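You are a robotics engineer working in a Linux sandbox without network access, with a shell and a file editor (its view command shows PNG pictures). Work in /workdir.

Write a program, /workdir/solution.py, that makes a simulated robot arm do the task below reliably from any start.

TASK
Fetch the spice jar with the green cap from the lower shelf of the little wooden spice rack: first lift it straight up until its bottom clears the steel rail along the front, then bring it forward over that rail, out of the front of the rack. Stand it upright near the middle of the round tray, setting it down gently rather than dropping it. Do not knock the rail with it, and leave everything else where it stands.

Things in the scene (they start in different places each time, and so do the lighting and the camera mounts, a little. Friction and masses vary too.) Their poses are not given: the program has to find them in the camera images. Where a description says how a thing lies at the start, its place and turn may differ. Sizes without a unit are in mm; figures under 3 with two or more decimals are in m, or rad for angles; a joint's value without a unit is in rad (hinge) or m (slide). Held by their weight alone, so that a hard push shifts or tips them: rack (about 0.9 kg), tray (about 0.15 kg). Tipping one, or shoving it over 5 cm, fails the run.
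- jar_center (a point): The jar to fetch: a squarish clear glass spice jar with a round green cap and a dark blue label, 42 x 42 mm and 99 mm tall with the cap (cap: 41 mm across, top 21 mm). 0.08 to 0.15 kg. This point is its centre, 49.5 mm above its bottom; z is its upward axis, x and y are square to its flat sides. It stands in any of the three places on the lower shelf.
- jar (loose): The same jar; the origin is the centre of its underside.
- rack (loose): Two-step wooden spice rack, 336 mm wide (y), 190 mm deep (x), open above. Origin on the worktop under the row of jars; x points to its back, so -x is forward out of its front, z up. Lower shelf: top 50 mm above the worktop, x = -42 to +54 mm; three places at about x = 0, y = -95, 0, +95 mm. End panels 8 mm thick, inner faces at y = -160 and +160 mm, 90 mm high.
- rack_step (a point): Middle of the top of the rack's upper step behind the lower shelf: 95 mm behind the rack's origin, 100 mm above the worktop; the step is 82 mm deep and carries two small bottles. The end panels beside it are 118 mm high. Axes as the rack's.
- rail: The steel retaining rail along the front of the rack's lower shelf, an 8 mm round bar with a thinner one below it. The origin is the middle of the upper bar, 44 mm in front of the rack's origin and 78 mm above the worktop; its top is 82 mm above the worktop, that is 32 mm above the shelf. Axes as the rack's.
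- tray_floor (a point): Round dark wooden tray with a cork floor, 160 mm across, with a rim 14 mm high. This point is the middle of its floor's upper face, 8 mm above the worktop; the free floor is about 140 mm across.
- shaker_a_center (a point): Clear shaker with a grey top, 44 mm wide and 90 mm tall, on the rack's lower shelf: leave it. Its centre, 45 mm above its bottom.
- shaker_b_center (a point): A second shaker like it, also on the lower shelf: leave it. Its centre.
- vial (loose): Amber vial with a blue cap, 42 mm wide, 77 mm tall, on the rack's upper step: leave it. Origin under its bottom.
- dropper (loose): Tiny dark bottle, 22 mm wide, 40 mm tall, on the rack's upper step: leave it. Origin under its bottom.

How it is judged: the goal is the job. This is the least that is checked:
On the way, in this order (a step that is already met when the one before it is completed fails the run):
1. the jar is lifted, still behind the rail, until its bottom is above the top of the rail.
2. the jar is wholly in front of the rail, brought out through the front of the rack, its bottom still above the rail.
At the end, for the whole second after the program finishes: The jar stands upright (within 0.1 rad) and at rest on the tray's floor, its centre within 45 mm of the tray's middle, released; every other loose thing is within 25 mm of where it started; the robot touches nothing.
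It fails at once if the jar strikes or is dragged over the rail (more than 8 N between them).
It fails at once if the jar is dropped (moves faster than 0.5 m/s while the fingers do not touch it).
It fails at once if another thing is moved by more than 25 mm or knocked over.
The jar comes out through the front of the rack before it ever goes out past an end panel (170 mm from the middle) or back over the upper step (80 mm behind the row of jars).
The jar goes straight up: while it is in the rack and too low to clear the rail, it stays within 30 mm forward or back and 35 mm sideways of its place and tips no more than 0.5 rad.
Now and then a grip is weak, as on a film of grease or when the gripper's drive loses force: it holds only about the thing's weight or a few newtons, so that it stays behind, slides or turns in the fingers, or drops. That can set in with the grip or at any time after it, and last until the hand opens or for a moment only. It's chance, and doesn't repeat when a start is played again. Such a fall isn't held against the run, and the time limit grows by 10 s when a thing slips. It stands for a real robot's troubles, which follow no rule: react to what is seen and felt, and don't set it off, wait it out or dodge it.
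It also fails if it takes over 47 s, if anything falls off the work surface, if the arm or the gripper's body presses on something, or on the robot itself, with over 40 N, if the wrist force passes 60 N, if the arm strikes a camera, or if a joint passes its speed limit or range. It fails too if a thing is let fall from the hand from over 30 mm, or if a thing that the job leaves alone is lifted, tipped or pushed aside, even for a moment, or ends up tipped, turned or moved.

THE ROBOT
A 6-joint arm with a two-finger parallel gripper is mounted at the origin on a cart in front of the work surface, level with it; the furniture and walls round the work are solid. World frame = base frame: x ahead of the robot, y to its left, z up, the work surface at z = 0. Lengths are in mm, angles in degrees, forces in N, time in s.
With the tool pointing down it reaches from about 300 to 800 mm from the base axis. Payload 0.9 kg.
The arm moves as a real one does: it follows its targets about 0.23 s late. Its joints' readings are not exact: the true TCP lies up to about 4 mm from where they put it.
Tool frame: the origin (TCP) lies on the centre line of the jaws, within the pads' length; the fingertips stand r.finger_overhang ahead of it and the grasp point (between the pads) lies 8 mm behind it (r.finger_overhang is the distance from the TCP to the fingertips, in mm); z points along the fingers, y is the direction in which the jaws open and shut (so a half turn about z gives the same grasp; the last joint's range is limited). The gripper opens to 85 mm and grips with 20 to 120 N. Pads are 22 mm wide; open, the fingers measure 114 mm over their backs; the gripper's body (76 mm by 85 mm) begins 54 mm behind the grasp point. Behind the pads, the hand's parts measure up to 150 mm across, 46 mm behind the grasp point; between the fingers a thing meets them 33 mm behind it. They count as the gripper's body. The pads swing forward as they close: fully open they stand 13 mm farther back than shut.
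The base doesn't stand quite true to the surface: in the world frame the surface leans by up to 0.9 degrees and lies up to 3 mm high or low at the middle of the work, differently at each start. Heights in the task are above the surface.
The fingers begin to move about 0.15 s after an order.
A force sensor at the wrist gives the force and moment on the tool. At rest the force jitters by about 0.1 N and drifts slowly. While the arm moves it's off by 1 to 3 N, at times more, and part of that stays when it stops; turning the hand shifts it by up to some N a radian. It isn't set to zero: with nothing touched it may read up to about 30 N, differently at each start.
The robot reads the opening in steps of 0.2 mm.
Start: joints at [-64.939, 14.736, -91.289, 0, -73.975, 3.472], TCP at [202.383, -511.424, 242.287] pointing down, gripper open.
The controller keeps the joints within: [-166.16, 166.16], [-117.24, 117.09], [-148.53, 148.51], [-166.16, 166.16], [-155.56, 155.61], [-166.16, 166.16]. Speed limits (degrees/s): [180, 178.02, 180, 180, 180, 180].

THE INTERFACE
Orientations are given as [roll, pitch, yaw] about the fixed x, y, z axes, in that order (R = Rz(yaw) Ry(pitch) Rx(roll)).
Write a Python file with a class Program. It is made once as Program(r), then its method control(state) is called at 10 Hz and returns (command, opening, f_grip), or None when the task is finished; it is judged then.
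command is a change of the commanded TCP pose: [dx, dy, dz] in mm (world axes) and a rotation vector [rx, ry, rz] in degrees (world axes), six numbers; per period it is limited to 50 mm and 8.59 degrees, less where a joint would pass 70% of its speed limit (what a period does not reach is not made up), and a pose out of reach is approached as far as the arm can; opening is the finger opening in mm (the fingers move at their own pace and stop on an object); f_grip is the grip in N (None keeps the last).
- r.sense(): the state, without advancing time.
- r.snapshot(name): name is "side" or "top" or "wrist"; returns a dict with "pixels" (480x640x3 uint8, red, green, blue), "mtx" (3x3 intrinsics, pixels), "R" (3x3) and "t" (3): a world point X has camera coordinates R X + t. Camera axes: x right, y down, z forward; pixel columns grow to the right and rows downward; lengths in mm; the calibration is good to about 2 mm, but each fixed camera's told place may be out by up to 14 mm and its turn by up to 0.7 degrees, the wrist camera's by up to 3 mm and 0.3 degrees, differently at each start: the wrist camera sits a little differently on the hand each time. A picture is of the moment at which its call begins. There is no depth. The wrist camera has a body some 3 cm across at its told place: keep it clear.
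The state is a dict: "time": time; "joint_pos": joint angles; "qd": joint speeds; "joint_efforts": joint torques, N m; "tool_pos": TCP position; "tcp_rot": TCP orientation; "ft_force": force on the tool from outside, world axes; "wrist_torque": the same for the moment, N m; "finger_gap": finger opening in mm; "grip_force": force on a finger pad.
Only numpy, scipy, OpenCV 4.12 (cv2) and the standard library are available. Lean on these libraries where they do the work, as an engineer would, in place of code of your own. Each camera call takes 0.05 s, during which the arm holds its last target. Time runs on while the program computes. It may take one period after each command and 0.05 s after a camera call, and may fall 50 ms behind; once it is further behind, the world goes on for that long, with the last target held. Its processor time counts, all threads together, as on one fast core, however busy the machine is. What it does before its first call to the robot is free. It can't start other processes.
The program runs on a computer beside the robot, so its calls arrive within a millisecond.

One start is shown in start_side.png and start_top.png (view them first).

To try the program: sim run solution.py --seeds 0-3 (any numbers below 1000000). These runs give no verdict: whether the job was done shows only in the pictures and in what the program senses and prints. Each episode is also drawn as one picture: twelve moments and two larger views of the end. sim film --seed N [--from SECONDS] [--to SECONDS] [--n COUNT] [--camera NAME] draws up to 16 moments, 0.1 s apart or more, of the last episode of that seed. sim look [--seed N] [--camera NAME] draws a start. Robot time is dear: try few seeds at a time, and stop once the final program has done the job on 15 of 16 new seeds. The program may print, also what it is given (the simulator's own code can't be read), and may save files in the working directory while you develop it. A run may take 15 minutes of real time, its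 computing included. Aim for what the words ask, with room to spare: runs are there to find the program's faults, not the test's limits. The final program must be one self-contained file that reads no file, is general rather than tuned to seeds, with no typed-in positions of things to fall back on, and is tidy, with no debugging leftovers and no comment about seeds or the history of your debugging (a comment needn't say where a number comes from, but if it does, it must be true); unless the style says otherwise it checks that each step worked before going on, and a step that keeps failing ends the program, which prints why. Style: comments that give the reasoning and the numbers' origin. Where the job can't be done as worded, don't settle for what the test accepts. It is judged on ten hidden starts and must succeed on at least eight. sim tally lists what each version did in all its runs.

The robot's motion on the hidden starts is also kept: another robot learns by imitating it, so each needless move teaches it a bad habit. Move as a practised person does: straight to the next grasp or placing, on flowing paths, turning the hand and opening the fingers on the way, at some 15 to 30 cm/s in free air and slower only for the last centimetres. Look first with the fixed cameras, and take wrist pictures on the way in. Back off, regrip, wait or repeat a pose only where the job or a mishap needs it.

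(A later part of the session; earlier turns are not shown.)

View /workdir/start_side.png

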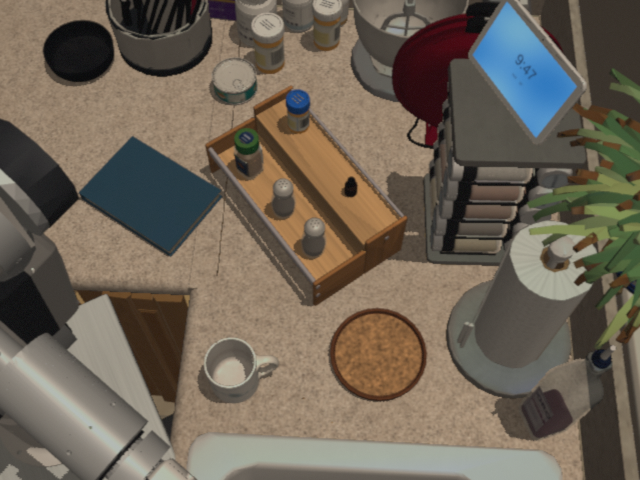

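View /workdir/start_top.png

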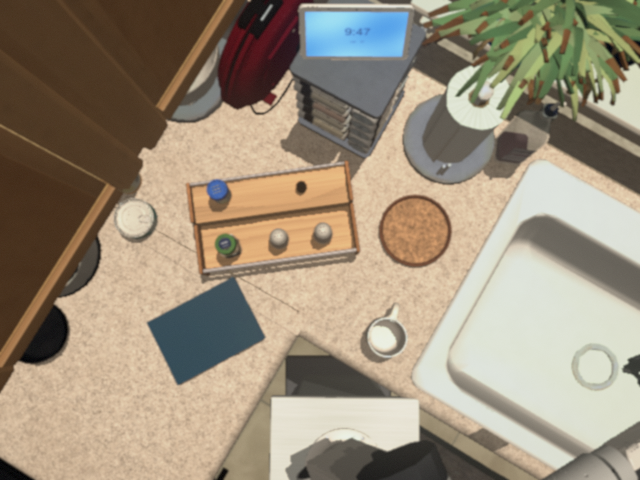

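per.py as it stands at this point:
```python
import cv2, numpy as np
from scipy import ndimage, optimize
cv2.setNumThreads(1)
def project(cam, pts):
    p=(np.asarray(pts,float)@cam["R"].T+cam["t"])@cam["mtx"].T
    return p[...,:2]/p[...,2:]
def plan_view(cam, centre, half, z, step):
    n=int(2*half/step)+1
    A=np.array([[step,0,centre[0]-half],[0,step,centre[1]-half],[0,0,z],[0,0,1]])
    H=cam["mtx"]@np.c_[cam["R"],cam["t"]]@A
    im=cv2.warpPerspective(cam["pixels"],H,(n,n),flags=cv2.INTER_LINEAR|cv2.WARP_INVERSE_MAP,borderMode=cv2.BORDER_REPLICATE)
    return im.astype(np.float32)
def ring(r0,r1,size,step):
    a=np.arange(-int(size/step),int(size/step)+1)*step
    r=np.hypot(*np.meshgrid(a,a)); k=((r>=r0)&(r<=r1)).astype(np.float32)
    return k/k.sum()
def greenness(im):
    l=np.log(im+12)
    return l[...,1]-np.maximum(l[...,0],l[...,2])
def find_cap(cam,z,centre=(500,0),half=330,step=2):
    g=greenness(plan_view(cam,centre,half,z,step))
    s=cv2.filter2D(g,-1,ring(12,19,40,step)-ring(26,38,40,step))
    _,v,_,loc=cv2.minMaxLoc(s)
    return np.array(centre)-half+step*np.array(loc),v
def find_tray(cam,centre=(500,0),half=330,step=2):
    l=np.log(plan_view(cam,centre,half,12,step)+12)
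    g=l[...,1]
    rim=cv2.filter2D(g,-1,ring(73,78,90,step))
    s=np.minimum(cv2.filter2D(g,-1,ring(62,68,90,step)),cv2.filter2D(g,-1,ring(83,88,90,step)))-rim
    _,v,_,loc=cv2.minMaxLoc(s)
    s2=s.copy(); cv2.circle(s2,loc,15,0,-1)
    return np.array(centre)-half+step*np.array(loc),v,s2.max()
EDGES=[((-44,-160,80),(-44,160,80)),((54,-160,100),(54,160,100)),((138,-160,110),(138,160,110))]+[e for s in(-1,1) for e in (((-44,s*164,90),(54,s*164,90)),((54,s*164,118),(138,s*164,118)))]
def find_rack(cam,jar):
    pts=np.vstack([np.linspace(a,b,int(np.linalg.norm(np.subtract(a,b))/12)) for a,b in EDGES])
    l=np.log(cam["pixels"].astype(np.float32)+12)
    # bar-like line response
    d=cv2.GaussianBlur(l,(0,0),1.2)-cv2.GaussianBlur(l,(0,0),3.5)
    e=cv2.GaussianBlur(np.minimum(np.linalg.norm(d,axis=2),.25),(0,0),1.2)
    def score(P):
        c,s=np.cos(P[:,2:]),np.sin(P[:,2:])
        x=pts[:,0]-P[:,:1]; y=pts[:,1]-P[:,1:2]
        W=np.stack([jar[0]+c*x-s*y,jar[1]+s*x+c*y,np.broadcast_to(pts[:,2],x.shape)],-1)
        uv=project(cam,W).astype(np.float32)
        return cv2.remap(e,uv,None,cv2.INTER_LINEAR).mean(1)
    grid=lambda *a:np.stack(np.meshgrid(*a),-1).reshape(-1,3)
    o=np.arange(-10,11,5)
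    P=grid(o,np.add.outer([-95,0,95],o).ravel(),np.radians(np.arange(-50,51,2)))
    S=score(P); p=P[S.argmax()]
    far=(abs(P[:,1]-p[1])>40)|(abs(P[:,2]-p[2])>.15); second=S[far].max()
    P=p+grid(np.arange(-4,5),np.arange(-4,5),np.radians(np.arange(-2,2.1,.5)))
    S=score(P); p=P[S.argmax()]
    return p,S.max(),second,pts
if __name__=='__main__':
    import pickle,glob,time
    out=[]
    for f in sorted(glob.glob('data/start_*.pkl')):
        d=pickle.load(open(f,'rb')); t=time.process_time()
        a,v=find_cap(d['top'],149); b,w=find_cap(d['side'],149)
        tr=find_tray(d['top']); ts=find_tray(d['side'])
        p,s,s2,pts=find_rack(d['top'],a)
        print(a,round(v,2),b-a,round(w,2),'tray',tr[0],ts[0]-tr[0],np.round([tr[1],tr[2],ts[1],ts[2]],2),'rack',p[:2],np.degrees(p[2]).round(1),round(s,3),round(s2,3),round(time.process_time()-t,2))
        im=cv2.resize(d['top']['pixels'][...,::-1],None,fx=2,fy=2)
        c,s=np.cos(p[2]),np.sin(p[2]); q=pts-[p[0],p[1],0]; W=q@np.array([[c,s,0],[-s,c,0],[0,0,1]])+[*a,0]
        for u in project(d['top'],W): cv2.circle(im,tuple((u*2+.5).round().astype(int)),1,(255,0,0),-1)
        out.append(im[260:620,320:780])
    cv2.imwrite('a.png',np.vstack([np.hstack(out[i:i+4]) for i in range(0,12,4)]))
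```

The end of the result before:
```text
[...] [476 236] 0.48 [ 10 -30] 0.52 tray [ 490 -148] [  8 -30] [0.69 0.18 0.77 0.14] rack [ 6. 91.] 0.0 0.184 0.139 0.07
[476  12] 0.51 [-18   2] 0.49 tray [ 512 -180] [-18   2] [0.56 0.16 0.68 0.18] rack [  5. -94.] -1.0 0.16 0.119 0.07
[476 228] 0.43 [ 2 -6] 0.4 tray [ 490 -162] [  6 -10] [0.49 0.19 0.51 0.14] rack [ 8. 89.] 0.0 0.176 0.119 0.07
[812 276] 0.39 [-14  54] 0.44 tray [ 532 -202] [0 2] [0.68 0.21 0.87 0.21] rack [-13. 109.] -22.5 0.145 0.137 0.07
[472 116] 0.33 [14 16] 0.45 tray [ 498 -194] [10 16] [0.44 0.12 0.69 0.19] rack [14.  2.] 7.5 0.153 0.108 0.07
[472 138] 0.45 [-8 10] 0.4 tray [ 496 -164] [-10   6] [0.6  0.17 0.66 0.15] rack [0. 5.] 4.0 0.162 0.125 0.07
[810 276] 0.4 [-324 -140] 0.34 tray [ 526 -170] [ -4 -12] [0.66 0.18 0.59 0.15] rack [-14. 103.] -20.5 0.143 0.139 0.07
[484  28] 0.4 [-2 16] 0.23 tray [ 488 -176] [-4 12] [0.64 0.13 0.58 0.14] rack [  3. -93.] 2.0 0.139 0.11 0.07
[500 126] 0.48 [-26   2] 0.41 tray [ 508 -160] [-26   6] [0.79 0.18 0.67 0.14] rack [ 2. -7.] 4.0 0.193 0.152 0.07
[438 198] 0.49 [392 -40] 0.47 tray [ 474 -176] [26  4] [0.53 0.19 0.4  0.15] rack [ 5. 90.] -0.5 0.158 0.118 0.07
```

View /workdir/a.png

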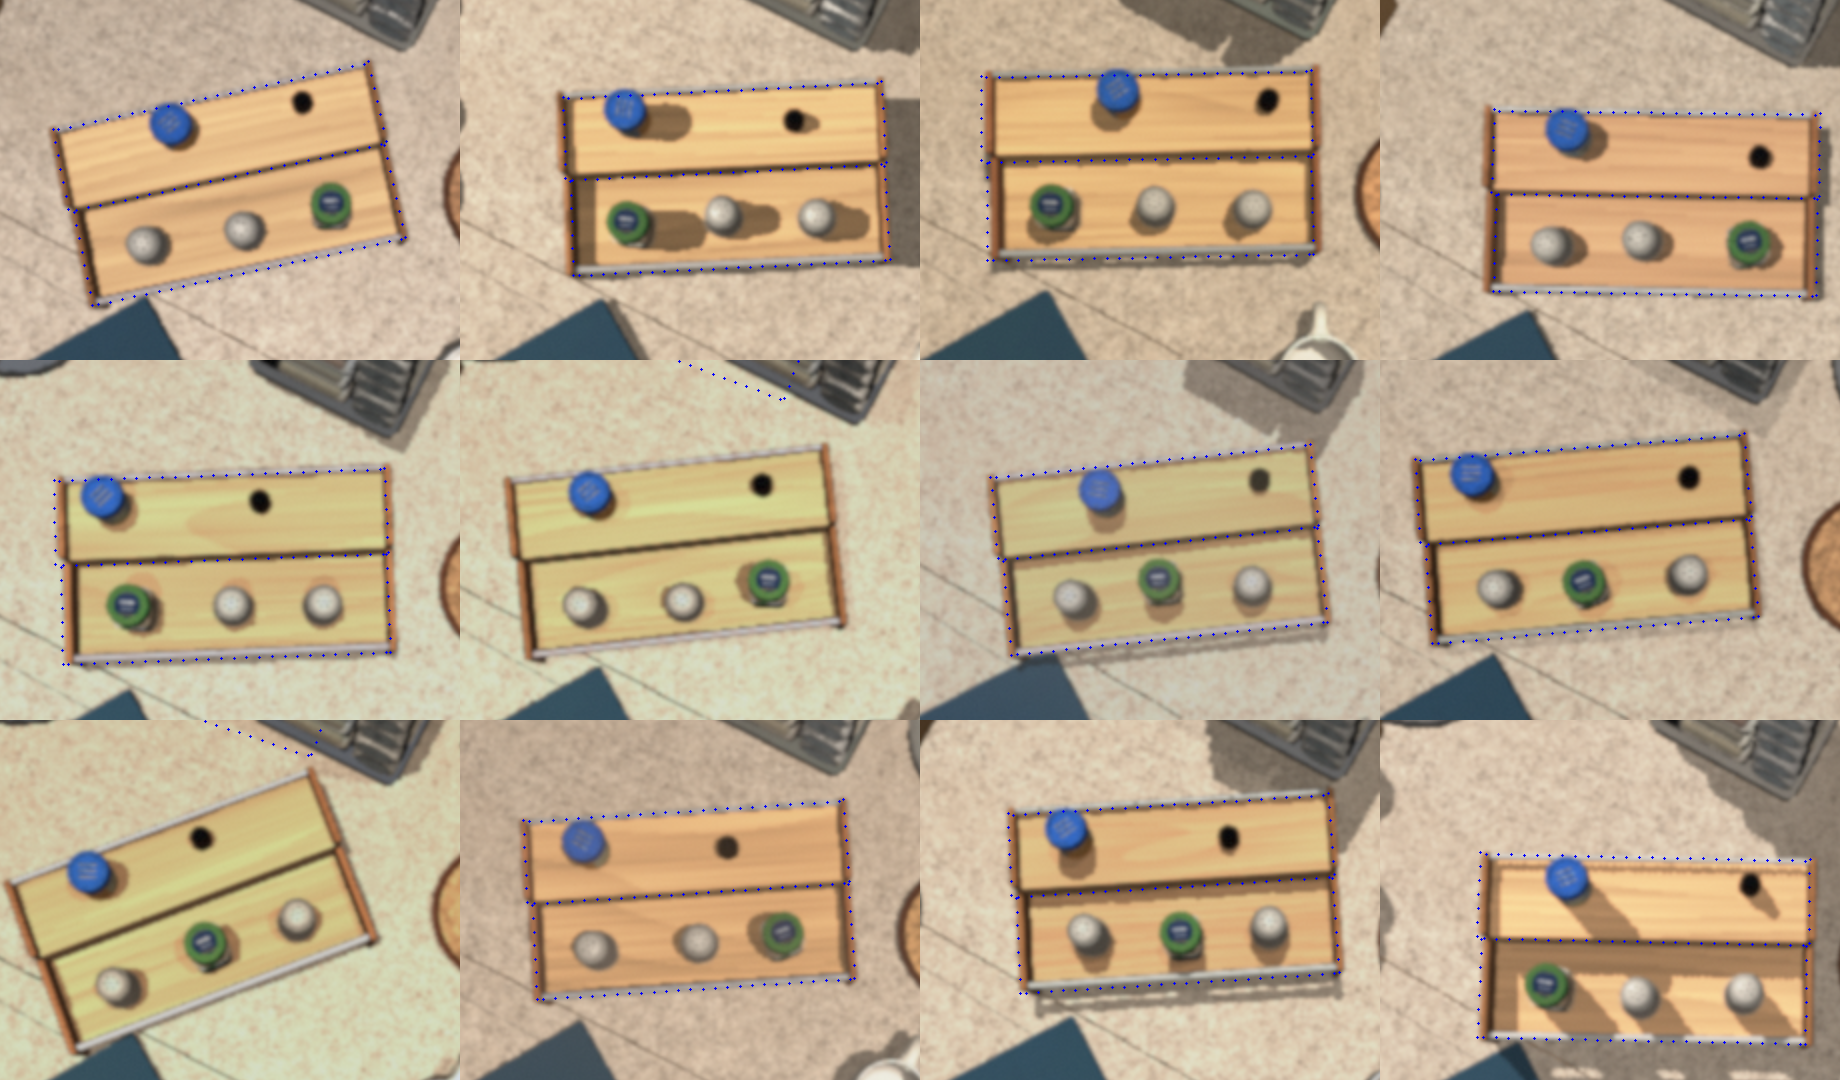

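```bash
cd /workdir; python3 - <<'E'
s=open('per.py').read()
s=s.replace("    return l[...,1]-np.maximum(l[...,0],l[...,2])","    return np.clip(l[...,1]-np.maximum(l[...,0],l[...,2]),0,.4)")
open('per.py','w').write(s)
E
python3 per.py
sed '/^if __name__/,$d' per.py > ex1.py; cat >> ex1.py <<'E'
import pickle,time
from scipy.spatial.transform import Rotation as Rot
class Program:
    def __init__(s,r):
        s.r=r; s.log=[]; s.pics=[]; s.g=s.run(); s.op=85; s.f=40; s.name=f'/workdir/data/ex_{time.time():.2f}.pkl'
    def control(s,st):
        s.st=st; s.log.append(st)
        c=next(s.g,None)
        if c is None:
            pickle.dump((s.log,s.pics),open(s.name,'wb')); print(s.name); return None
        st['cmd']=s.p.copy()
        return c,s.op,s.f
    def snap(s,n='wrist'):
        st=s.r.sense(); c=s.r.snapshot(n); c['st']=st; c['name']=n; s.pics.append(c); return c
    def move(s,p,yaw,T,snap=0):
        p0,y0=s.p.copy(),s.yaw; n=int(T*10)
        for i in range(1,n+1):
            u=i/n; u=u*u*(3-2*u); q=p0+(np.array(p)-p0)*u; y=y0+(yaw-y0)*u
            c=[*(q-s.p),0,0,y-s.yaw]; s.p,s.yaw=q,y
            if snap and i%snap==0: s.snap()
            yield c
    def wait(s,n):
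        for i in range(n): yield [0]*6
    def run(s):
        top=s.snap('top'); s.snap('side')
        a,_=find_cap(top,149); tr=find_tray(top)[0]; p,*_=find_rack(top,a); yaw=np.degrees(p[2])
        s.p=s.st['tool_pos'].copy(); s.yaw=s.st['tcp_rot'][2]
        yield from s.move([*a,240],yaw,3.5,4); yield from s.wait(5); c=s.snap()
        b,v=find_cap(c,149,a,60,.5); print(a,b,v)
        s.op=66
        yield from s.move([*b,175],yaw,1); yield from s.wait(5); s.snap()
        yield from s.move([*b,120],yaw,1); yield from s.wait(5); s.snap()
        s.op=0
        yield from s.wait(10); s.snap()
        yield from s.move([*b,180],yaw,1); yield from s.wait(3); s.snap(); s.snap('side')
        f=b-110*np.array([np.cos(p[2]),np.sin(p[2])])
        yield from s.move([*f,185],yaw,1); s.snap()
        t=tr+b-a
        yield from s.move([400,-120,185],yaw,1.5); s.snap()
        yield from s.move([*t,185],yaw,1.2); s.snap()
        yield from s.move([*t,92],yaw,1.2); yield from s.wait(4); s.snap()
        f0=s.st['ft_force'][2]
        for i in range(30):
            yield from s.move(s.p-[0,0,1],yaw,.1)
            if s.st['ft_force'][2]-f0>4: break
        yield from s.wait(4); s.snap()
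        s.op=70; yield from s.wait(8); s.snap()
        yield from s.move([*t,170],yaw,1); yield from s.wait(3); s.snap()
E
sim run ex1.py --seeds 0-1
```

```text
[490  30] 0.26 [4 2] 0.29 tray [ 510 -170] [4 4] [0.52 0.24 0.62 0.2 ] rack [  1. -96.] 11.5 0.158 0.114 0.09
[486 200] 0.27 [ 2 12] 0.29 tray [ 550 -188] [4 8] [0.71 0.2  0.77 0.18] rack [ 2. 86.] 1.0 0.188 0.136 0.06
[476 236] 0.27 [ 10 -30] 0.28 tray [ 490 -148] [  8 -30] [0.69 0.18 0.77 0.14] rack [ 6. 91.] 0.0 0.184 0.139 0.06
[476  12] 0.27 [-18   0] 0.3 tray [ 512 -180] [-18   2] [0.56 0.16 0.68 0.18] rack [  5. -94.] -1.0 0.16 0.119 0.06
[476 228] 0.3 [ 2 -6] 0.23 tray [ 490 -162] [  6 -10] [0.49 0.19 0.51 0.14] rack [ 8. 89.] 0.0 0.176 0.119 0.06
[482  56] 0.28 [-2  2] 0.29 tray [ 532 -202] [0 2] [0.68 0.21 0.87 0.21] rack [  3. -96.] 4.5 0.149 0.12 0.07
[472 116] 0.2 [14 16] 0.3 tray [ 498 -194] [10 16] [0.44 0.12 0.69 0.19] rack [14.  2.] 7.5 0.153 0.108 0.07
[472 136] 0.28 [-8 12] 0.27 tray [ 496 -164] [-10   6] [0.6  0.17 0.66 0.15] rack [0. 3.] 4.0 0.162 0.128 0.07
[488 148] 0.28 [ -2 -12] 0.2 tray [ 526 -170] [ -4 -12] [0.66 0.18 0.59 0.15] rack [ 7. -1.] 19.0 0.182 0.14 0.07
[484  28] 0.16 [ 340 -100] 0.05 tray [ 488 -176] [-4 12] [0.64 0.13 0.58 0.14] rack [  3. -93.] 2.0 0.139 0.11 0.06
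[500 126] 0.28 [-26   2] 0.22 tray [ 508 -160] [-26   6] [0.79 0.18 0.67 0.14] rack [ 2. -7.] 4.0 0.193 0.152 0.06
[438 198] 0.27 [22  8] 0.18 tray [ 474 -176] [26  4] [0.53 0.19 0.4  0.15] rack [ 5. 90.] -0.5 0.158 0.118 0.06
seed 0: ran (21.41 s, 0.06 s of it while the program computed)
  peaks (forces smoothed over 0.04 s; joint_speed as a share of its limit): {'wrist_N': 24.05, 'joint_speed': 0.18}
  printed:
    [476  12] [467.  13.] 0.34808099269866943
    /workdir/data/ex_1799223914.17.pkl
seed 1: ran (21.2 s, 0.05 s of it while the program computed)
  peaks (forces smoothed over 0.04 s; joint_speed as a share of its limit): {'wrist_N': 20.11, 'joint_speed': 0.28}
  printed:
    [476 236] [484.5 225. ] 0.30610570311546326
    /workdir/data/ex_1799223914.17.pkl
seed 0 drawn, picture: /workdir/pics/film_14_0.png
seed 1 drawn, picture: /workdir/pics/film_14_1.png
2 run
```

```bash
cd /workdir; ls -la data/ex*; cat > show.py <<'E'
import pickle,sys,cv2,numpy as np
np.set_printoptions(precision=1,suppress=True,linewidth=200)
log,pics=pickle.load(open(sys.argv[1],'rb'))
W=[p for p in pics if p['name']=='wrist']
sel=W[int(sys.argv[2]):][:12]
ims=[]
for p in sel:
    im=p['pixels'][...,::-1].copy(); cv2.putText(im,f"{p['st']['time']:.2f} {p['st']['tool_pos']}",(5,20),0,.6,(0,255,255),2); ims.append(im)
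while len(ims)%3: ims.append(0*ims[0])
cv2.imwrite('a.png',np.vstack([np.hstack(ims[i:i+3]) for i in range(0,len(ims),3)]))
if len(sys.argv)>3:
  for s in log: print(f"{s['time']:.2f}",s.get('cmd'),s['tool_pos'],s['ft_force'],round(s['finger_gap'],2),round(s['grip_force'],1))
E
python3 show.py data/ex_*.pkl 4 1
```

View /workdir/a.png

View /workdir/pics/film_14_1.png

```text
-rw-r--r-- 1 agent agent 21321357 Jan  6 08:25 data/ex_1799223914.17.pkl
0.00 [ 202.9 -509.4  241.7] [ 202.3 -511.1  241.7] [ 0.9 -6.3 -2.8] 85.41 0.0
0.25 [ 204.8 -504.1  241.7] [ 202.3 -511.1  241.7] [ 0.9 -6.3 -2.9] 85.41 0.0
0.35 [ 208.  -495.6  241.7] [ 202.3 -511.1  241.7] [ 0.9 -6.6 -2.5] 85.02 0.0
0.45 [ 212.2 -484.1  241.7] [ 202.6 -508.7  241.3] [ 0.6 -6.4 -2.6] 85.02 0.0
0.60 [ 217.4 -469.8  241.6] [ 205.7 -501.1  241.8] [ 1.  -6.3 -2.9] 85.02 0.0
0.70 [ 223.6 -452.8  241.6] [ 208.6 -494.1  242. ] [ 0.9 -6.8 -3.6] 85.02 0.0
0.80 [ 230.7 -433.4  241.6] [ 212.5 -483.8  242.1] [ 0.6 -6.9 -2.8] 85.02 0.0
0.90 [ 238.6 -411.9  241.5] [ 217.6 -470.5  242.2] [ 0.9 -6.1 -2.7] 85.02 0.0
1.05 [ 247.3 -388.3  241.5] [ 226.3 -448.1  242.8] [ 0.4 -6.6 -2. ] 85.02 0.0
1.15 [ 256.5 -363.   241.4] [ 232.  -432.6  242.5] [ 0.  -7.  -3.9] 85.02 0.0
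1.25 [ 266.4 -336.1  241.3] [ 239.1 -413.6  242.3] [ 0.9 -6.4 -2.7] 85.02 0.0
1.35 [ 276.7 -307.9  241.3] [ 247.4 -391.8  242.4] [ 0.8 -6.4 -2.4] 85.02 0.0
1.50 [ 287.5 -278.5  241.2] [ 260.  -358.1  242.8] [ 1.  -6.2 -2.9] 85.02 0.0
1.60 [ 298.6 -248.2  241.1] [ 268.  -336.5  242.6] [ 0.3 -5.1 -3.8] 85.02 0.0
1.70 [ 310.  -217.1  241.1] [ 277.6 -311.8  242.4] [ 0.1 -6.9 -3.2] 85.02 0.0
1.80 [ 321.6 -185.5  241. ] [ 288.5 -284.8  242.4] [ 0.2 -5.4 -1.8] 85.02 0.0
1.95 [ 333.3 -153.6  240.9] [ 303.8 -244.3  242.5] [ 2.1 -5.3 -3.3] 85.02 0.0
2.05 [ 345.  -121.6  240.8] [ 313.  -219.2  242.3] [ 0.9 -6.2 -2.7] 85.02 0.0
2.15 [356.7 -89.7 240.8] [ 323.4 -191.4  242.1] [ 1.3 -4.8 -3.3] 85.02 0.0
2.25 [368.3 -58.1 240.7] [ 334.7 -161.6  242.1] [ 2.6 -5.4 -3.4] 85.02 0.0
2.40 [379.6 -27.  240.6] [ 350.3 -118.5  242. ] [ 1.7 -6.5 -1.9] 85.02 0.0
2.50 [390.8   3.3 240.5] [358.  -92.4 241.8] [ 1.5 -5.5 -2.7] 85.02 0.0
2.60 [401.5  32.7 240.5] [366.7 -64.7 241.6] [ 0.5 -5.3 -2.4] 85.02 0.0
2.70 [411.9  61.  240.4] [376.9 -35.7 241.7] [ 1.1 -6.8 -2. ] 85.02 0.0
2.85 [421.7  87.9 240.3] [391.4   5.  241.6] [ 1.7 -5.9 -2.8] 85.02 0.0
2.95 [431.  113.2 240.3] [399.8  28.8 241.7] [-0.2 -6.5 -2.5] 85.02 0.0
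3.05 [439.6 136.7 240.2] [409.   53.6 242. ] [ 1.  -7.  -3.6] 85.02 0.0
3.15 [447.5 158.3 240.2] [418.2  78.9 242.1] [ 1.5 -5.6 -2.2] 85.02 0.0
3.30 [454.6 177.7 240.1] [430.3 113.3 241.7] [ 1.1 -5.2 -3.4] 85.02 0.0
3.40 [460.8 194.6 240.1] [437.2 132.5 241.9] [ 1.4 -6.4 -2.7] 85.02 0.0
3.50 [466.1 209.  240.1] [444.6 151.9 242.1] [ 0.8 -5.5 -3.3] 85.02 0.0
3.60 [470.3 220.5 240. ] [451.8 170.6 242. ] [ 1.5 -5.8 -3.9] 85.02 0.0
3.75 [473.4 229.  240. ] [460.1 193.8 241.7] [ 2.3 -5.2 -3. ] 85.02 0.0
3.85 [475.3 234.2 240. ] [464.7 205.6 241.5] [ 1.6 -5.3 -3.3] 85.02 0.0
3.95 [476. 236. 240.] [468.8 215.9 241.1] [ 0.4 -5.7 -4. ] 85.02 0.0
4.05 [476. 236. 240.] [471.9 224.1 240.7] [ 1.4 -4.8 -2.8] 85.02 0.0
4.15 [476. 236. 240.] [473.9 229.7 240.5] [ 1.4 -5.5 -2.6] 85.02 0.0
4.25 [476. 236. 240.] [475.  232.8 240.5] [ 1.2 -5.8 -3.1] 85.02 0.0
4.35 [476. 236. 240.] [475.6 234.2 240.6] [ 0.9 -5.4 -2.7] 85.02 0.0
4.45 [476. 236. 240.] [475.9 234.9 240.7] [ 0.8 -5.7 -3. ] 85.02 0.0
4.55 [476.2 235.7 238.2] [476.  235.3 240.7] [ 1.1 -5.7 -3. ] 85.02 0.0
4.70 [476.9 234.9 233.2] [476.1 235.5 240.6] [ 0.9 -5.8 -3. ] 85.02 0.0
4.80 [477.8 233.6 226. ] [476.1 235.5 240.2] [ 1.1 -5.5 -2.7] 79.37 0.0
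4.90 [479.  232.1 217.1] [476.9 236.  239.1] [ 1.1 -5.5 -2.3] 66.69 0.0
5.00 [480.2 230.5 207.5] [477.6 236.4 234.8] [ 0.7 -5.9 -2. ] 65.91 0.0
5.10 [481.5 228.9 197.9] [477.8 235.4 227.4] [ 1.3 -5.  -2.6] 65.91 0.0
5.20 [482.7 227.4 189. ] [478.8 233.4 218.9] [ 1.1 -5.3 -2.5] 65.91 0.0
5.30 [483.6 226.1 181.8] [480.1 231.3 209.8] [ 0.9 -5.9 -2.4] 65.91 0.0
5.40 [484.3 225.3 176.8] [481.3 229.4 200.7] [ 1.  -6.  -2.9] 65.91 0.0
5.50 [484.5 225.  175. ] [482.4 227.7 192.4] [ 1.1 -5.9 -2.8] 65.91 0.0
5.60 [484.5 225.  175. ] [483.3 226.4 185.4] [ 0.8 -5.1 -3.2] 65.91 0.0
5.70 [484.5 225.  175. ] [483.9 225.6 180.6] [ 1.  -5.7 -3.1] 65.91 0.0
5.80 [484.5 225.  175. ] [484.3 225.1 178. ] [ 1.3 -5.7 -2.8] 65.91 0.0
5.90 [484.5 225.  175. ] [484.5 225.  176.8] [ 0.9 -5.5 -2.8] 65.91 0.0
6.00 [484.5 225.  175. ] [484.6 224.9 176.3] [ 0.6 -5.7 -2.6] 65.91 0.0
6.10 [484.5 225.  173.5] [484.6 224.9 176. ] [ 0.9 -5.5 -2.6] 65.91 0.0
6.25 [484.5 225.  169.3] [484.6 224.8 175.7] [ 0.9 -5.4 -2.5] 65.91 0.0
6.35 [484.5 225.  163.1] [484.7 224.8 175. ] [ 0.6 -5.6 -2.8] 65.91 0.0
6.45 [484.5 225.  155.6] [484.7 224.8 173. ] [ 1.2 -5.5 -2.6] 65.91 0.0
6.55 [484.5 225.  147.5] [484.7 224.8 169.1] [ 1.3 -4.9 -2.3] 65.91 0.0
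6.65 [484.5 225.  139.4] [484.7 224.8 163.6] [ 1.3 -5.7 -2.4] 65.91 0.0
6.75 [484.5 225.  131.9] [484.7 224.8 156.7] [ 1.4 -5.7 -2.4] 65.91 0.0
6.85 [484.5 225.  125.7] [484.7 224.8 149.3] [ 1.1 -5.1 -3.2] 65.91 0.0
6.95 [484.5 225.  121.5] [484.6 224.7 141.7] [ 0.6 -5.3 -2.4] 65.91 0.0
7.05 [484.5 225.  120. ] [484.6 224.7 134.7] [ 1.7 -5.7 -3.2] 65.91 0.0
7.15 [484.5 225.  120. ] [484.5 224.7 128.8] [ 1.  -4.9 -2.7] 65.91 0.0
7.25 [484.5 225.  120. ] [484.5 224.7 124.8] [ 1.  -5.7 -3. ] 65.91 0.0
7.35 [484.5 225.  120. ] [484.6 224.7 122.6] [ 0.8 -5.8 -2.6] 65.91 0.0
7.45 [484.5 225.  120. ] [484.6 224.7 121.6] [ 1.1 -5.6 -2.5] 65.91 0.0
7.55 [484.5 225.  120. ] [484.7 224.8 121.2] [ 0.9 -5.7 -2.6] 65.91 0.0
7.65 [484.5 225.  120. ] [484.7 224.8 120.9] [ 1.  -5.7 -2.6] 65.91 0.0
7.80 [484.5 225.  120. ] [484.6 224.8 120.7] [ 1.  -5.6 -2.3] 65.91 0.0
7.90 [484.5 225.  120. ] [484.6 224.8 120.6] [ 1.1 -5.6 -2.6] 60.25 0.0
8.00 [484.5 225.  120. ] [484.6 224.7 120.6] [ 1.1 -6.  -1.4] 45.43 1.1
8.10 [484.5 225.  120. ] [484.8 224.8 120.7] [ 1.  -5.5  5.5] 40.36 41.0
8.20 [484.5 225.  120. ] [484.8 224.8 120.7] [ 1.2 -5.4  5.5] 40.36 41.0
8.30 [484.5 225.  120. ] [484.8 224.8 120.7] [ 1.2 -5.4  5.6] 40.36 41.0
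8.40 [484.5 225.  120. ] [484.8 224.8 120.7] [ 1.2 -5.4  5.6] 40.36 41.0
8.50 [484.5 225.  120. ] [484.8 224.8 120.7] [ 1.3 -5.4  5.6] 40.36 41.0
8.60 [484.5 225.  120. ] [484.8 224.8 120.7] [ 1.1 -5.3  5.5] 40.36 41.0
8.70 [484.5 225.  121.7] [484.8 224.8 120.7] [ 1.1 -5.4  5.6] 40.36 41.0
8.85 [484.5 225.  126.2] [484.8 224.8 120.7] [ 1.2 -5.4  5.6] 40.36 41.0
8.95 [484.5 225.  133. ] [484.8 224.8 120.7] [ 1.2 -5.4  5.6] 40.36 41.0
9.05 [484.5 225.  141.1] [484.6 224.7 120.8] [ 2.8 -4.9  2.5] 40.36 40.8
9.15 [484.5 225.  150. ] [482.1 223.4 122.2] [ 0.9 -6.  -4.4] 40.36 40.4
9.25 [484.5 225.  158.9] [482.6 223.6 129.2] [ 1.5 -5.4 -4.3] 40.36 40.4
9.35 [484.5 225.  167. ] [483.8 224.3 138.7] [ 0.9 -5.9 -4.1] 40.36 40.4
9.45 [484.5 225.  173.8] [484.4 224.6 148.1] [ 1.  -5.3 -4.3] 40.36 40.5
9.55 [484.5 225.  178.3] [484.6 224.7 156.8] [ 1.5 -5.  -3.9] 40.36 40.5
9.65 [484.5 225.  180. ] [484.7 224.8 164.8] [ 1.4 -5.9 -4. ] 40.36 40.5
9.75 [484.5 225.  180. ] [484.8 224.8 171.3] [ 1.  -5.4 -3.4] 40.36 40.5
9.85 [484.5 225.  180. ] [484.8 224.8 175.8] [ 1.  -5.7 -3.9] 40.36 40.5
9.95 [484.5 225.  180. ] [484.7 224.7 178.2] [ 1.  -5.7 -4.5] 40.36 40.5
10.05 [481.4 225.  180.1] [484.6 224.7 179.3] [ 1.4 -5.5 -4.1] 40.36 40.5
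10.25 [473.1 225.  180.5] [484.5 224.7 180.2] [ 1.4 -5.8 -4.4] 40.36 40.5
10.35 [460.7 225.  181.1] [484.7 224.7 181.5] [ 1.9 -5.6 -4. ] 40.36 40.5
10.45 [445.8 225.  181.8] [481.3 223.8 182.3] [ 2.  -5.5 -3.2] 40.36 40.5
10.55 [429.5 225.  182.5] [472.4 223.3 181.9] [ 1.5 -6.3 -4.8] 40.36 40.5
10.65 [413.2 225.  183.2] [461.1 223.9 182.2] [ 1.8 -5.7 -4.6] 40.36 40.5
10.75 [398.3 225.  183.9] [447.3 224.4 183. ] [ 1.4 -5.3 -4.8] 40.36 40.5
10.85 [385.9 225.  184.5] [432.5 224.7 183.9] [ 0.7 -4.7 -3.5] 40.36 40.5
10.95 [377.6 225.  184.9] [417.4 224.8 184.8] [ 1.5 -5.  -3.3] 40.36 40.5
11.05 [374.5 225.  185. ] [403.3 224.9 185.6] [ 0.5 -5.6 -3.4] 40.36 40.5
11.15 [374.8 220.6 185. ] [391.7 225.  186. ] [ 1.3 -5.8 -4.4] 40.36 40.5
11.30 [375.7 208.2 185. ] [380.8 224.9 186. ] [ 0.8 -5.2 -4.2] 40.36 40.5
11.40 [377.2 189.1 185. ] [377.6 223.3 185.7] [ 1.6 -5.4 -4.4] 40.36 40.5
11.50 [379.  164.5 185. ] [375.8 218.3 185.3] [ 1.  -4.9 -4.4] 40.36 40.5
11.60 [381.1 135.6 185. ] [376.2 206.5 185.3] [ 0.2 -4.6 -4.4] 40.36 40.5
11.70 [383.5 103.6 185. ] [377.7 188.7 185.4] [ 0.6 -4.9 -5.1] 40.36 40.5
11.80 [386.   69.7 185. ] [379.9 166.1 185.6] [ 1.4 -4.4 -4.1] 40.36 40.5
11.90 [388.5  35.3 185. ] [382.5 139.4 185.7] [ 0.8 -4.6 -2.8] 40.36 40.5
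12.00 [391.    1.4 185. ] [385.5 109.4 185.8] [ 2.3 -6.2 -4.7] 40.36 40.5
12.10 [393.4 -30.6 185. ] [388.5  77.3 185.9] [ 2.7 -4.5 -5.8] 40.36 40.5
12.20 [395.5 -59.5 185. ] [391.4  44.2 186. ] [ 1.1 -4.9 -3.2] 40.36 40.5
12.30 [397.3 -84.1 185. ] [393.5  11.4 186. ] [ 2.4 -5.8 -3.5] 40.36 40.5
12.40 [ 398.8 -103.2  185. ] [393.8 -19.9 185.8] [ 1.4 -6.3 -3.3] 40.36 40.5
12.50 [ 399.7 -115.6  185. ] [395.2 -48.4 185.9] [ 0.4 -5.8 -2.7] 40.36 40.5
12.60 [ 400. -120.  185.] [396.3 -72.9 185.9] [ 1.1 -5.5 -3.6] 40.36 40.5
12.70 [ 401.9 -120.8  185. ] [397.  -92.4 185.7] [ 0.8 -6.3 -2.9] 40.36 40.5
12.85 [ 407.3 -122.9  185. ] [ 397.8 -110.1  185.7] [ 1.4 -5.7 -4.1] 40.36 40.5
12.95 [ 415.4 -126.1  185. ] [ 399.6 -115.6  185.9] [ 1.2 -5.5 -3.6] 40.36 40.5
13.05 [ 425.5 -130.1  185. ] [ 402.9 -118.9  185.9] [ 0.6 -5.3 -3.8] 40.36 40.5
13.15 [ 437.1 -134.7  185. ] [ 408.4 -122.   185.9] [ 0.7 -5.1 -3.6] 40.36 40.5
13.25 [ 449.2 -139.5  185. ] [ 416.  -125.6  185.9] [ 1.7 -4.6 -3.8] 40.36 40.5
13.35 [ 461.4 -144.3  185. ] [ 425.7 -129.7  185.8] [ 1.4 -5.7 -4.2] 40.36 40.5
13.45 [ 473.  -148.9  185. ] [ 436.7 -134.2  185.8] [ 0.8 -6.1 -3.7] 40.36 40.4
13.55 [ 483.1 -152.9  185. ] [ 448.  -138.8  185.7] [ 1.1 -5.2 -3.8] 40.36 40.4
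13.65 [ 491.2 -156.1  185. ] [ 459.6 -143.4  185.6] [ 1.8 -5.6 -4.6] 40.36 40.4
13.75 [ 496.6 -158.2  185. ] [ 470.6 -147.8  185.5] [ 1.9 -5.8 -4. ] 40.36 40.4
13.85 [ 498.5 -159.   185. ] [ 480.1 -151.7  185.3] [ 1.6 -5.2 -5. ] 40.36 40.4
13.95 [ 498.5 -159.   183.2] [ 487.8 -154.8  185.3] [ 1.  -5.4 -4.3] 40.36 40.4
14.10 [ 498.5 -159.   178.1] [ 494.7 -157.7  185.3] [ 1.2 -5.4 -4. ] 40.36 40.4
14.20 [ 498.5 -159.   170.5] [ 496.6 -158.5  184.7] [ 1.6 -5.5 -3.6] 40.36 40.4
14.30 [ 498.5 -159.   160.9] [ 496.9 -158.7  182.7] [ 0.6 -5.5 -4. ] 40.36 40.4
14.40 [ 498.5 -159.   150. ] [ 499.6 -159.4  179.5] [ 1.2 -5.5 -3.2] 40.36 40.4
14.50 [ 498.5 -159.   138.5] [ 500.2 -159.6  172.7] [ 0.9 -4.8 -4.6] 40.36 40.5
14.60 [ 498.5 -159.   127. ] [ 499.6 -159.5  163. ] [ 1.6 -5.1 -4.4] 40.36 40.5
14.70 [ 498.5 -159.   116.1] [ 499.2 -159.4  152.4] [ 1.7 -5.7 -4.1] 40.36 40.5
14.80 [ 498.5 -159.   106.5] [ 499.  -159.4  141.3] [ 1.6 -5.7 -4.1] 40.36 40.5
14.90 [ 498.5 -159.    98.9] [ 498.9 -159.3  130.3] [ 1.3 -5.9 -4.1] 40.36 40.5
15.00 [ 498.5 -159.    93.8] [ 498.8 -159.3  119.8] [ 1.7 -6.3 -3.7] 40.36 40.5
15.10 [ 498.5 -159.    92. ] [ 498.7 -159.3  110.5] [ 0.9 -6.4 -3.8] 40.36 40.5
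15.20 [ 498.5 -159.    92. ] [ 498.6 -159.3  103. ] [ 1.2 -5.9 -5.1] 40.36 40.5
15.30 [ 498.5 -159.    92. ] [ 498.5 -159.3   97.9] [ 0.9 -5.2 -4.7] 40.36 40.5
15.40 [ 498.5 -159.    92. ] [ 498.6 -159.3   95.2] [ 1.5 -5.6 -4.1] 40.36 40.5
15.50 [ 498.5 -159.    92. ] [ 498.7 -159.3   93.9] [ 1.5 -5.8 -4.2] 40.36 40.5
15.60 [ 498.5 -159.    91. ] [ 498.7 -159.3   93.3] [ 1.2 -5.8 -4.2] 40.36 40.5
15.75 [ 498.5 -159.    90. ] [ 498.7 -159.3   92.9] [ 1.  -5.5 -4.3] 40.36 40.5
15.85 [ 498.5 -159.    89. ] [ 498.7 -159.3   92.4] [ 1.  -5.6 -4.1] 40.36 40.5
15.95 [ 498.5 -159.    88. ] [ 498.7 -159.3   91.6] [ 1.  -5.7 -4.1] 40.36 40.5
16.05 [ 498.5 -159.    87. ] [ 498.6 -159.3   90.7] [ 0.8 -5.7 -4.1] 40.36 40.5
16.15 [ 498.5 -159.    86. ] [ 498.6 -159.3   89.7] [ 1.  -5.8 -4.1] 40.36 40.5
16.25 [ 498.5 -159.    85. ] [ 498.6 -159.3   88.8] [ 0.9 -5.6 -4.1] 40.36 40.5
16.35 [ 498.5 -159.    84. ] [ 498.6 -159.3   87.8] [ 1.  -5.8 -4. ] 40.36 40.5
16.45 [ 498.5 -159.    83. ] [ 498.6 -159.3   86.8] [ 1.2 -5.6 -4. ] 40.36 40.5
16.55 [ 498.5 -159.    82. ] [ 498.6 -159.3   85.8] [ 0.9 -5.5 -4.1] 40.36 40.5
16.65 [ 498.5 -159.    81. ] [ 498.6 -159.3   84.8] [ 1.  -5.5 -3.9] 40.36 40.5
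16.75 [ 498.5 -159.    80. ] [ 498.6 -159.3   83.8] [ 0.8 -5.5 -3.7] 40.36 40.5
16.85 [ 498.5 -159.    79. ] [ 498.6 -159.3   82.8] [ 1.1 -5.5 -4.1] 40.36 40.5
16.95 [ 498.5 -159.    78. ] [ 498.6 -159.3   81.8] [ 0.9 -5.7 -3.8] 40.36 40.5
17.05 [ 498.5 -159.    77. ] [ 498.6 -159.3   80.8] [ 1.1 -5.6 -3.9] 40.36 40.5
17.15 [ 498.5 -159.    76. ] [ 498.6 -159.3   79.8] [ 1.3 -5.3 -4. ] 40.36 40.5
17.25 [ 498.5 -159.    76. ] [ 498.7 -159.3   78.9] [ 0.9 -4.3  2. ] 40.36 41.0
17.35 [ 498.5 -159.    76. ] [ 498.8 -159.3   78.8] [-0.6 -3.1  8.2] 40.36 41.6
17.45 [ 498.5 -159.    76. ] [ 498.8 -159.3   78.8] [-1.7 -2.1 14.2] 40.36 42.1
17.55 [ 498.5 -159.    76. ] [ 498.8 -159.3   78.8] [-2.2 -1.9 15.3] 40.36 42.2
17.65 [ 498.5 -159.    76. ] [ 498.9 -159.3   78.8] [-2.5 -1.8 16.2] 40.36 42.3
17.80 [ 498.5 -159.    76. ] [ 498.9 -159.3   78.8] [-2.7 -1.6 16.7] 40.36 42.4
17.90 [ 498.5 -159.    76. ] [ 499.5 -159.5   78.1] [ 1.9 -5.4 -2. ] 46.41 0.0
18.00 [ 498.5 -159.    76. ] [ 498.9 -159.4   76.7] [ 0.9 -5.5 -2.8] 61.03 0.0
18.10 [ 498.5 -159.    76. ] [ 498.7 -159.3   76.4] [ 1.1 -5.5 -2.8] 70.0 0.0
18.20 [ 498.5 -159.    76. ] [ 498.7 -159.3   76.4] [ 1.1 -5.5 -2.7] 70.0 0.0
18.30 [ 498.5 -159.    76. ] [ 498.7 -159.3   76.4] [ 1.  -5.5 -2.8] 70.0 0.0
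18.40 [ 498.5 -159.    76. ] [ 498.7 -159.3   76.4] [ 1.1 -5.5 -2.8] 70.0 0.0
18.50 [ 498.5 -159.    78.6] [ 498.7 -159.3   76.4] [ 1.  -5.6 -2.7] 70.0 0.0
18.65 [ 498.5 -159.    85.8] [ 498.7 -159.3   76.4] [ 1.  -5.5 -2.7] 70.0 0.0
18.75 [ 498.5 -159.    96.3] [ 498.6 -159.3   76.4] [ 1.4 -5.7 -2.4] 70.0 0.0
18.85 [ 498.5 -159.   109.1] [ 496.5 -158.8   77.4] [ 1.6 -5.3 -3. ] 70.0 0.0
18.95 [ 498.5 -159.   123. ] [ 495.4 -158.5   83.5] [ 1.3 -5.7 -3.7] 70.0 0.0
19.05 [ 498.5 -159.   136.9] [ 496.9 -158.9   94.6] [ 1.1 -5.5 -3.5] 70.0 0.0
19.15 [ 498.5 -159.   149.7] [ 498.  -159.1  107.5] [ 1.  -6.4 -3.8] 70.0 0.0
19.25 [ 498.5 -159.   160.2] [ 498.6 -159.3  120.9] [ 2.  -5.7 -2.6] 70.0 0.0
19.35 [ 498.5 -159.   167.4] [ 498.9 -159.3  134. ] [ 1.3 -5.6 -3.2] 70.0 0.0
19.45 [ 498.5 -159.   170. ] [ 499.  -159.4  146.2] [ 1.3 -6.1 -2.4] 70.0 0.0
19.55 [ 498.5 -159.   170. ] [ 499.  -159.4  156.2] [ 1.3 -5.7 -2.9] 70.0 0.0
19.65 [ 498.5 -159.   170. ] [ 499.  -159.4  163.2] [ 0.7 -5.6 -2.4] 70.0 0.0
19.75 [ 498.5 -159.   170. ] [ 498.8 -159.3  166.9] [ 1.  -6.1 -2.8] 70.0 0.0
19.85 None [ 498.6 -159.3  168.6] [ 1.2 -5.9 -3. ] 70.0 0.0
```

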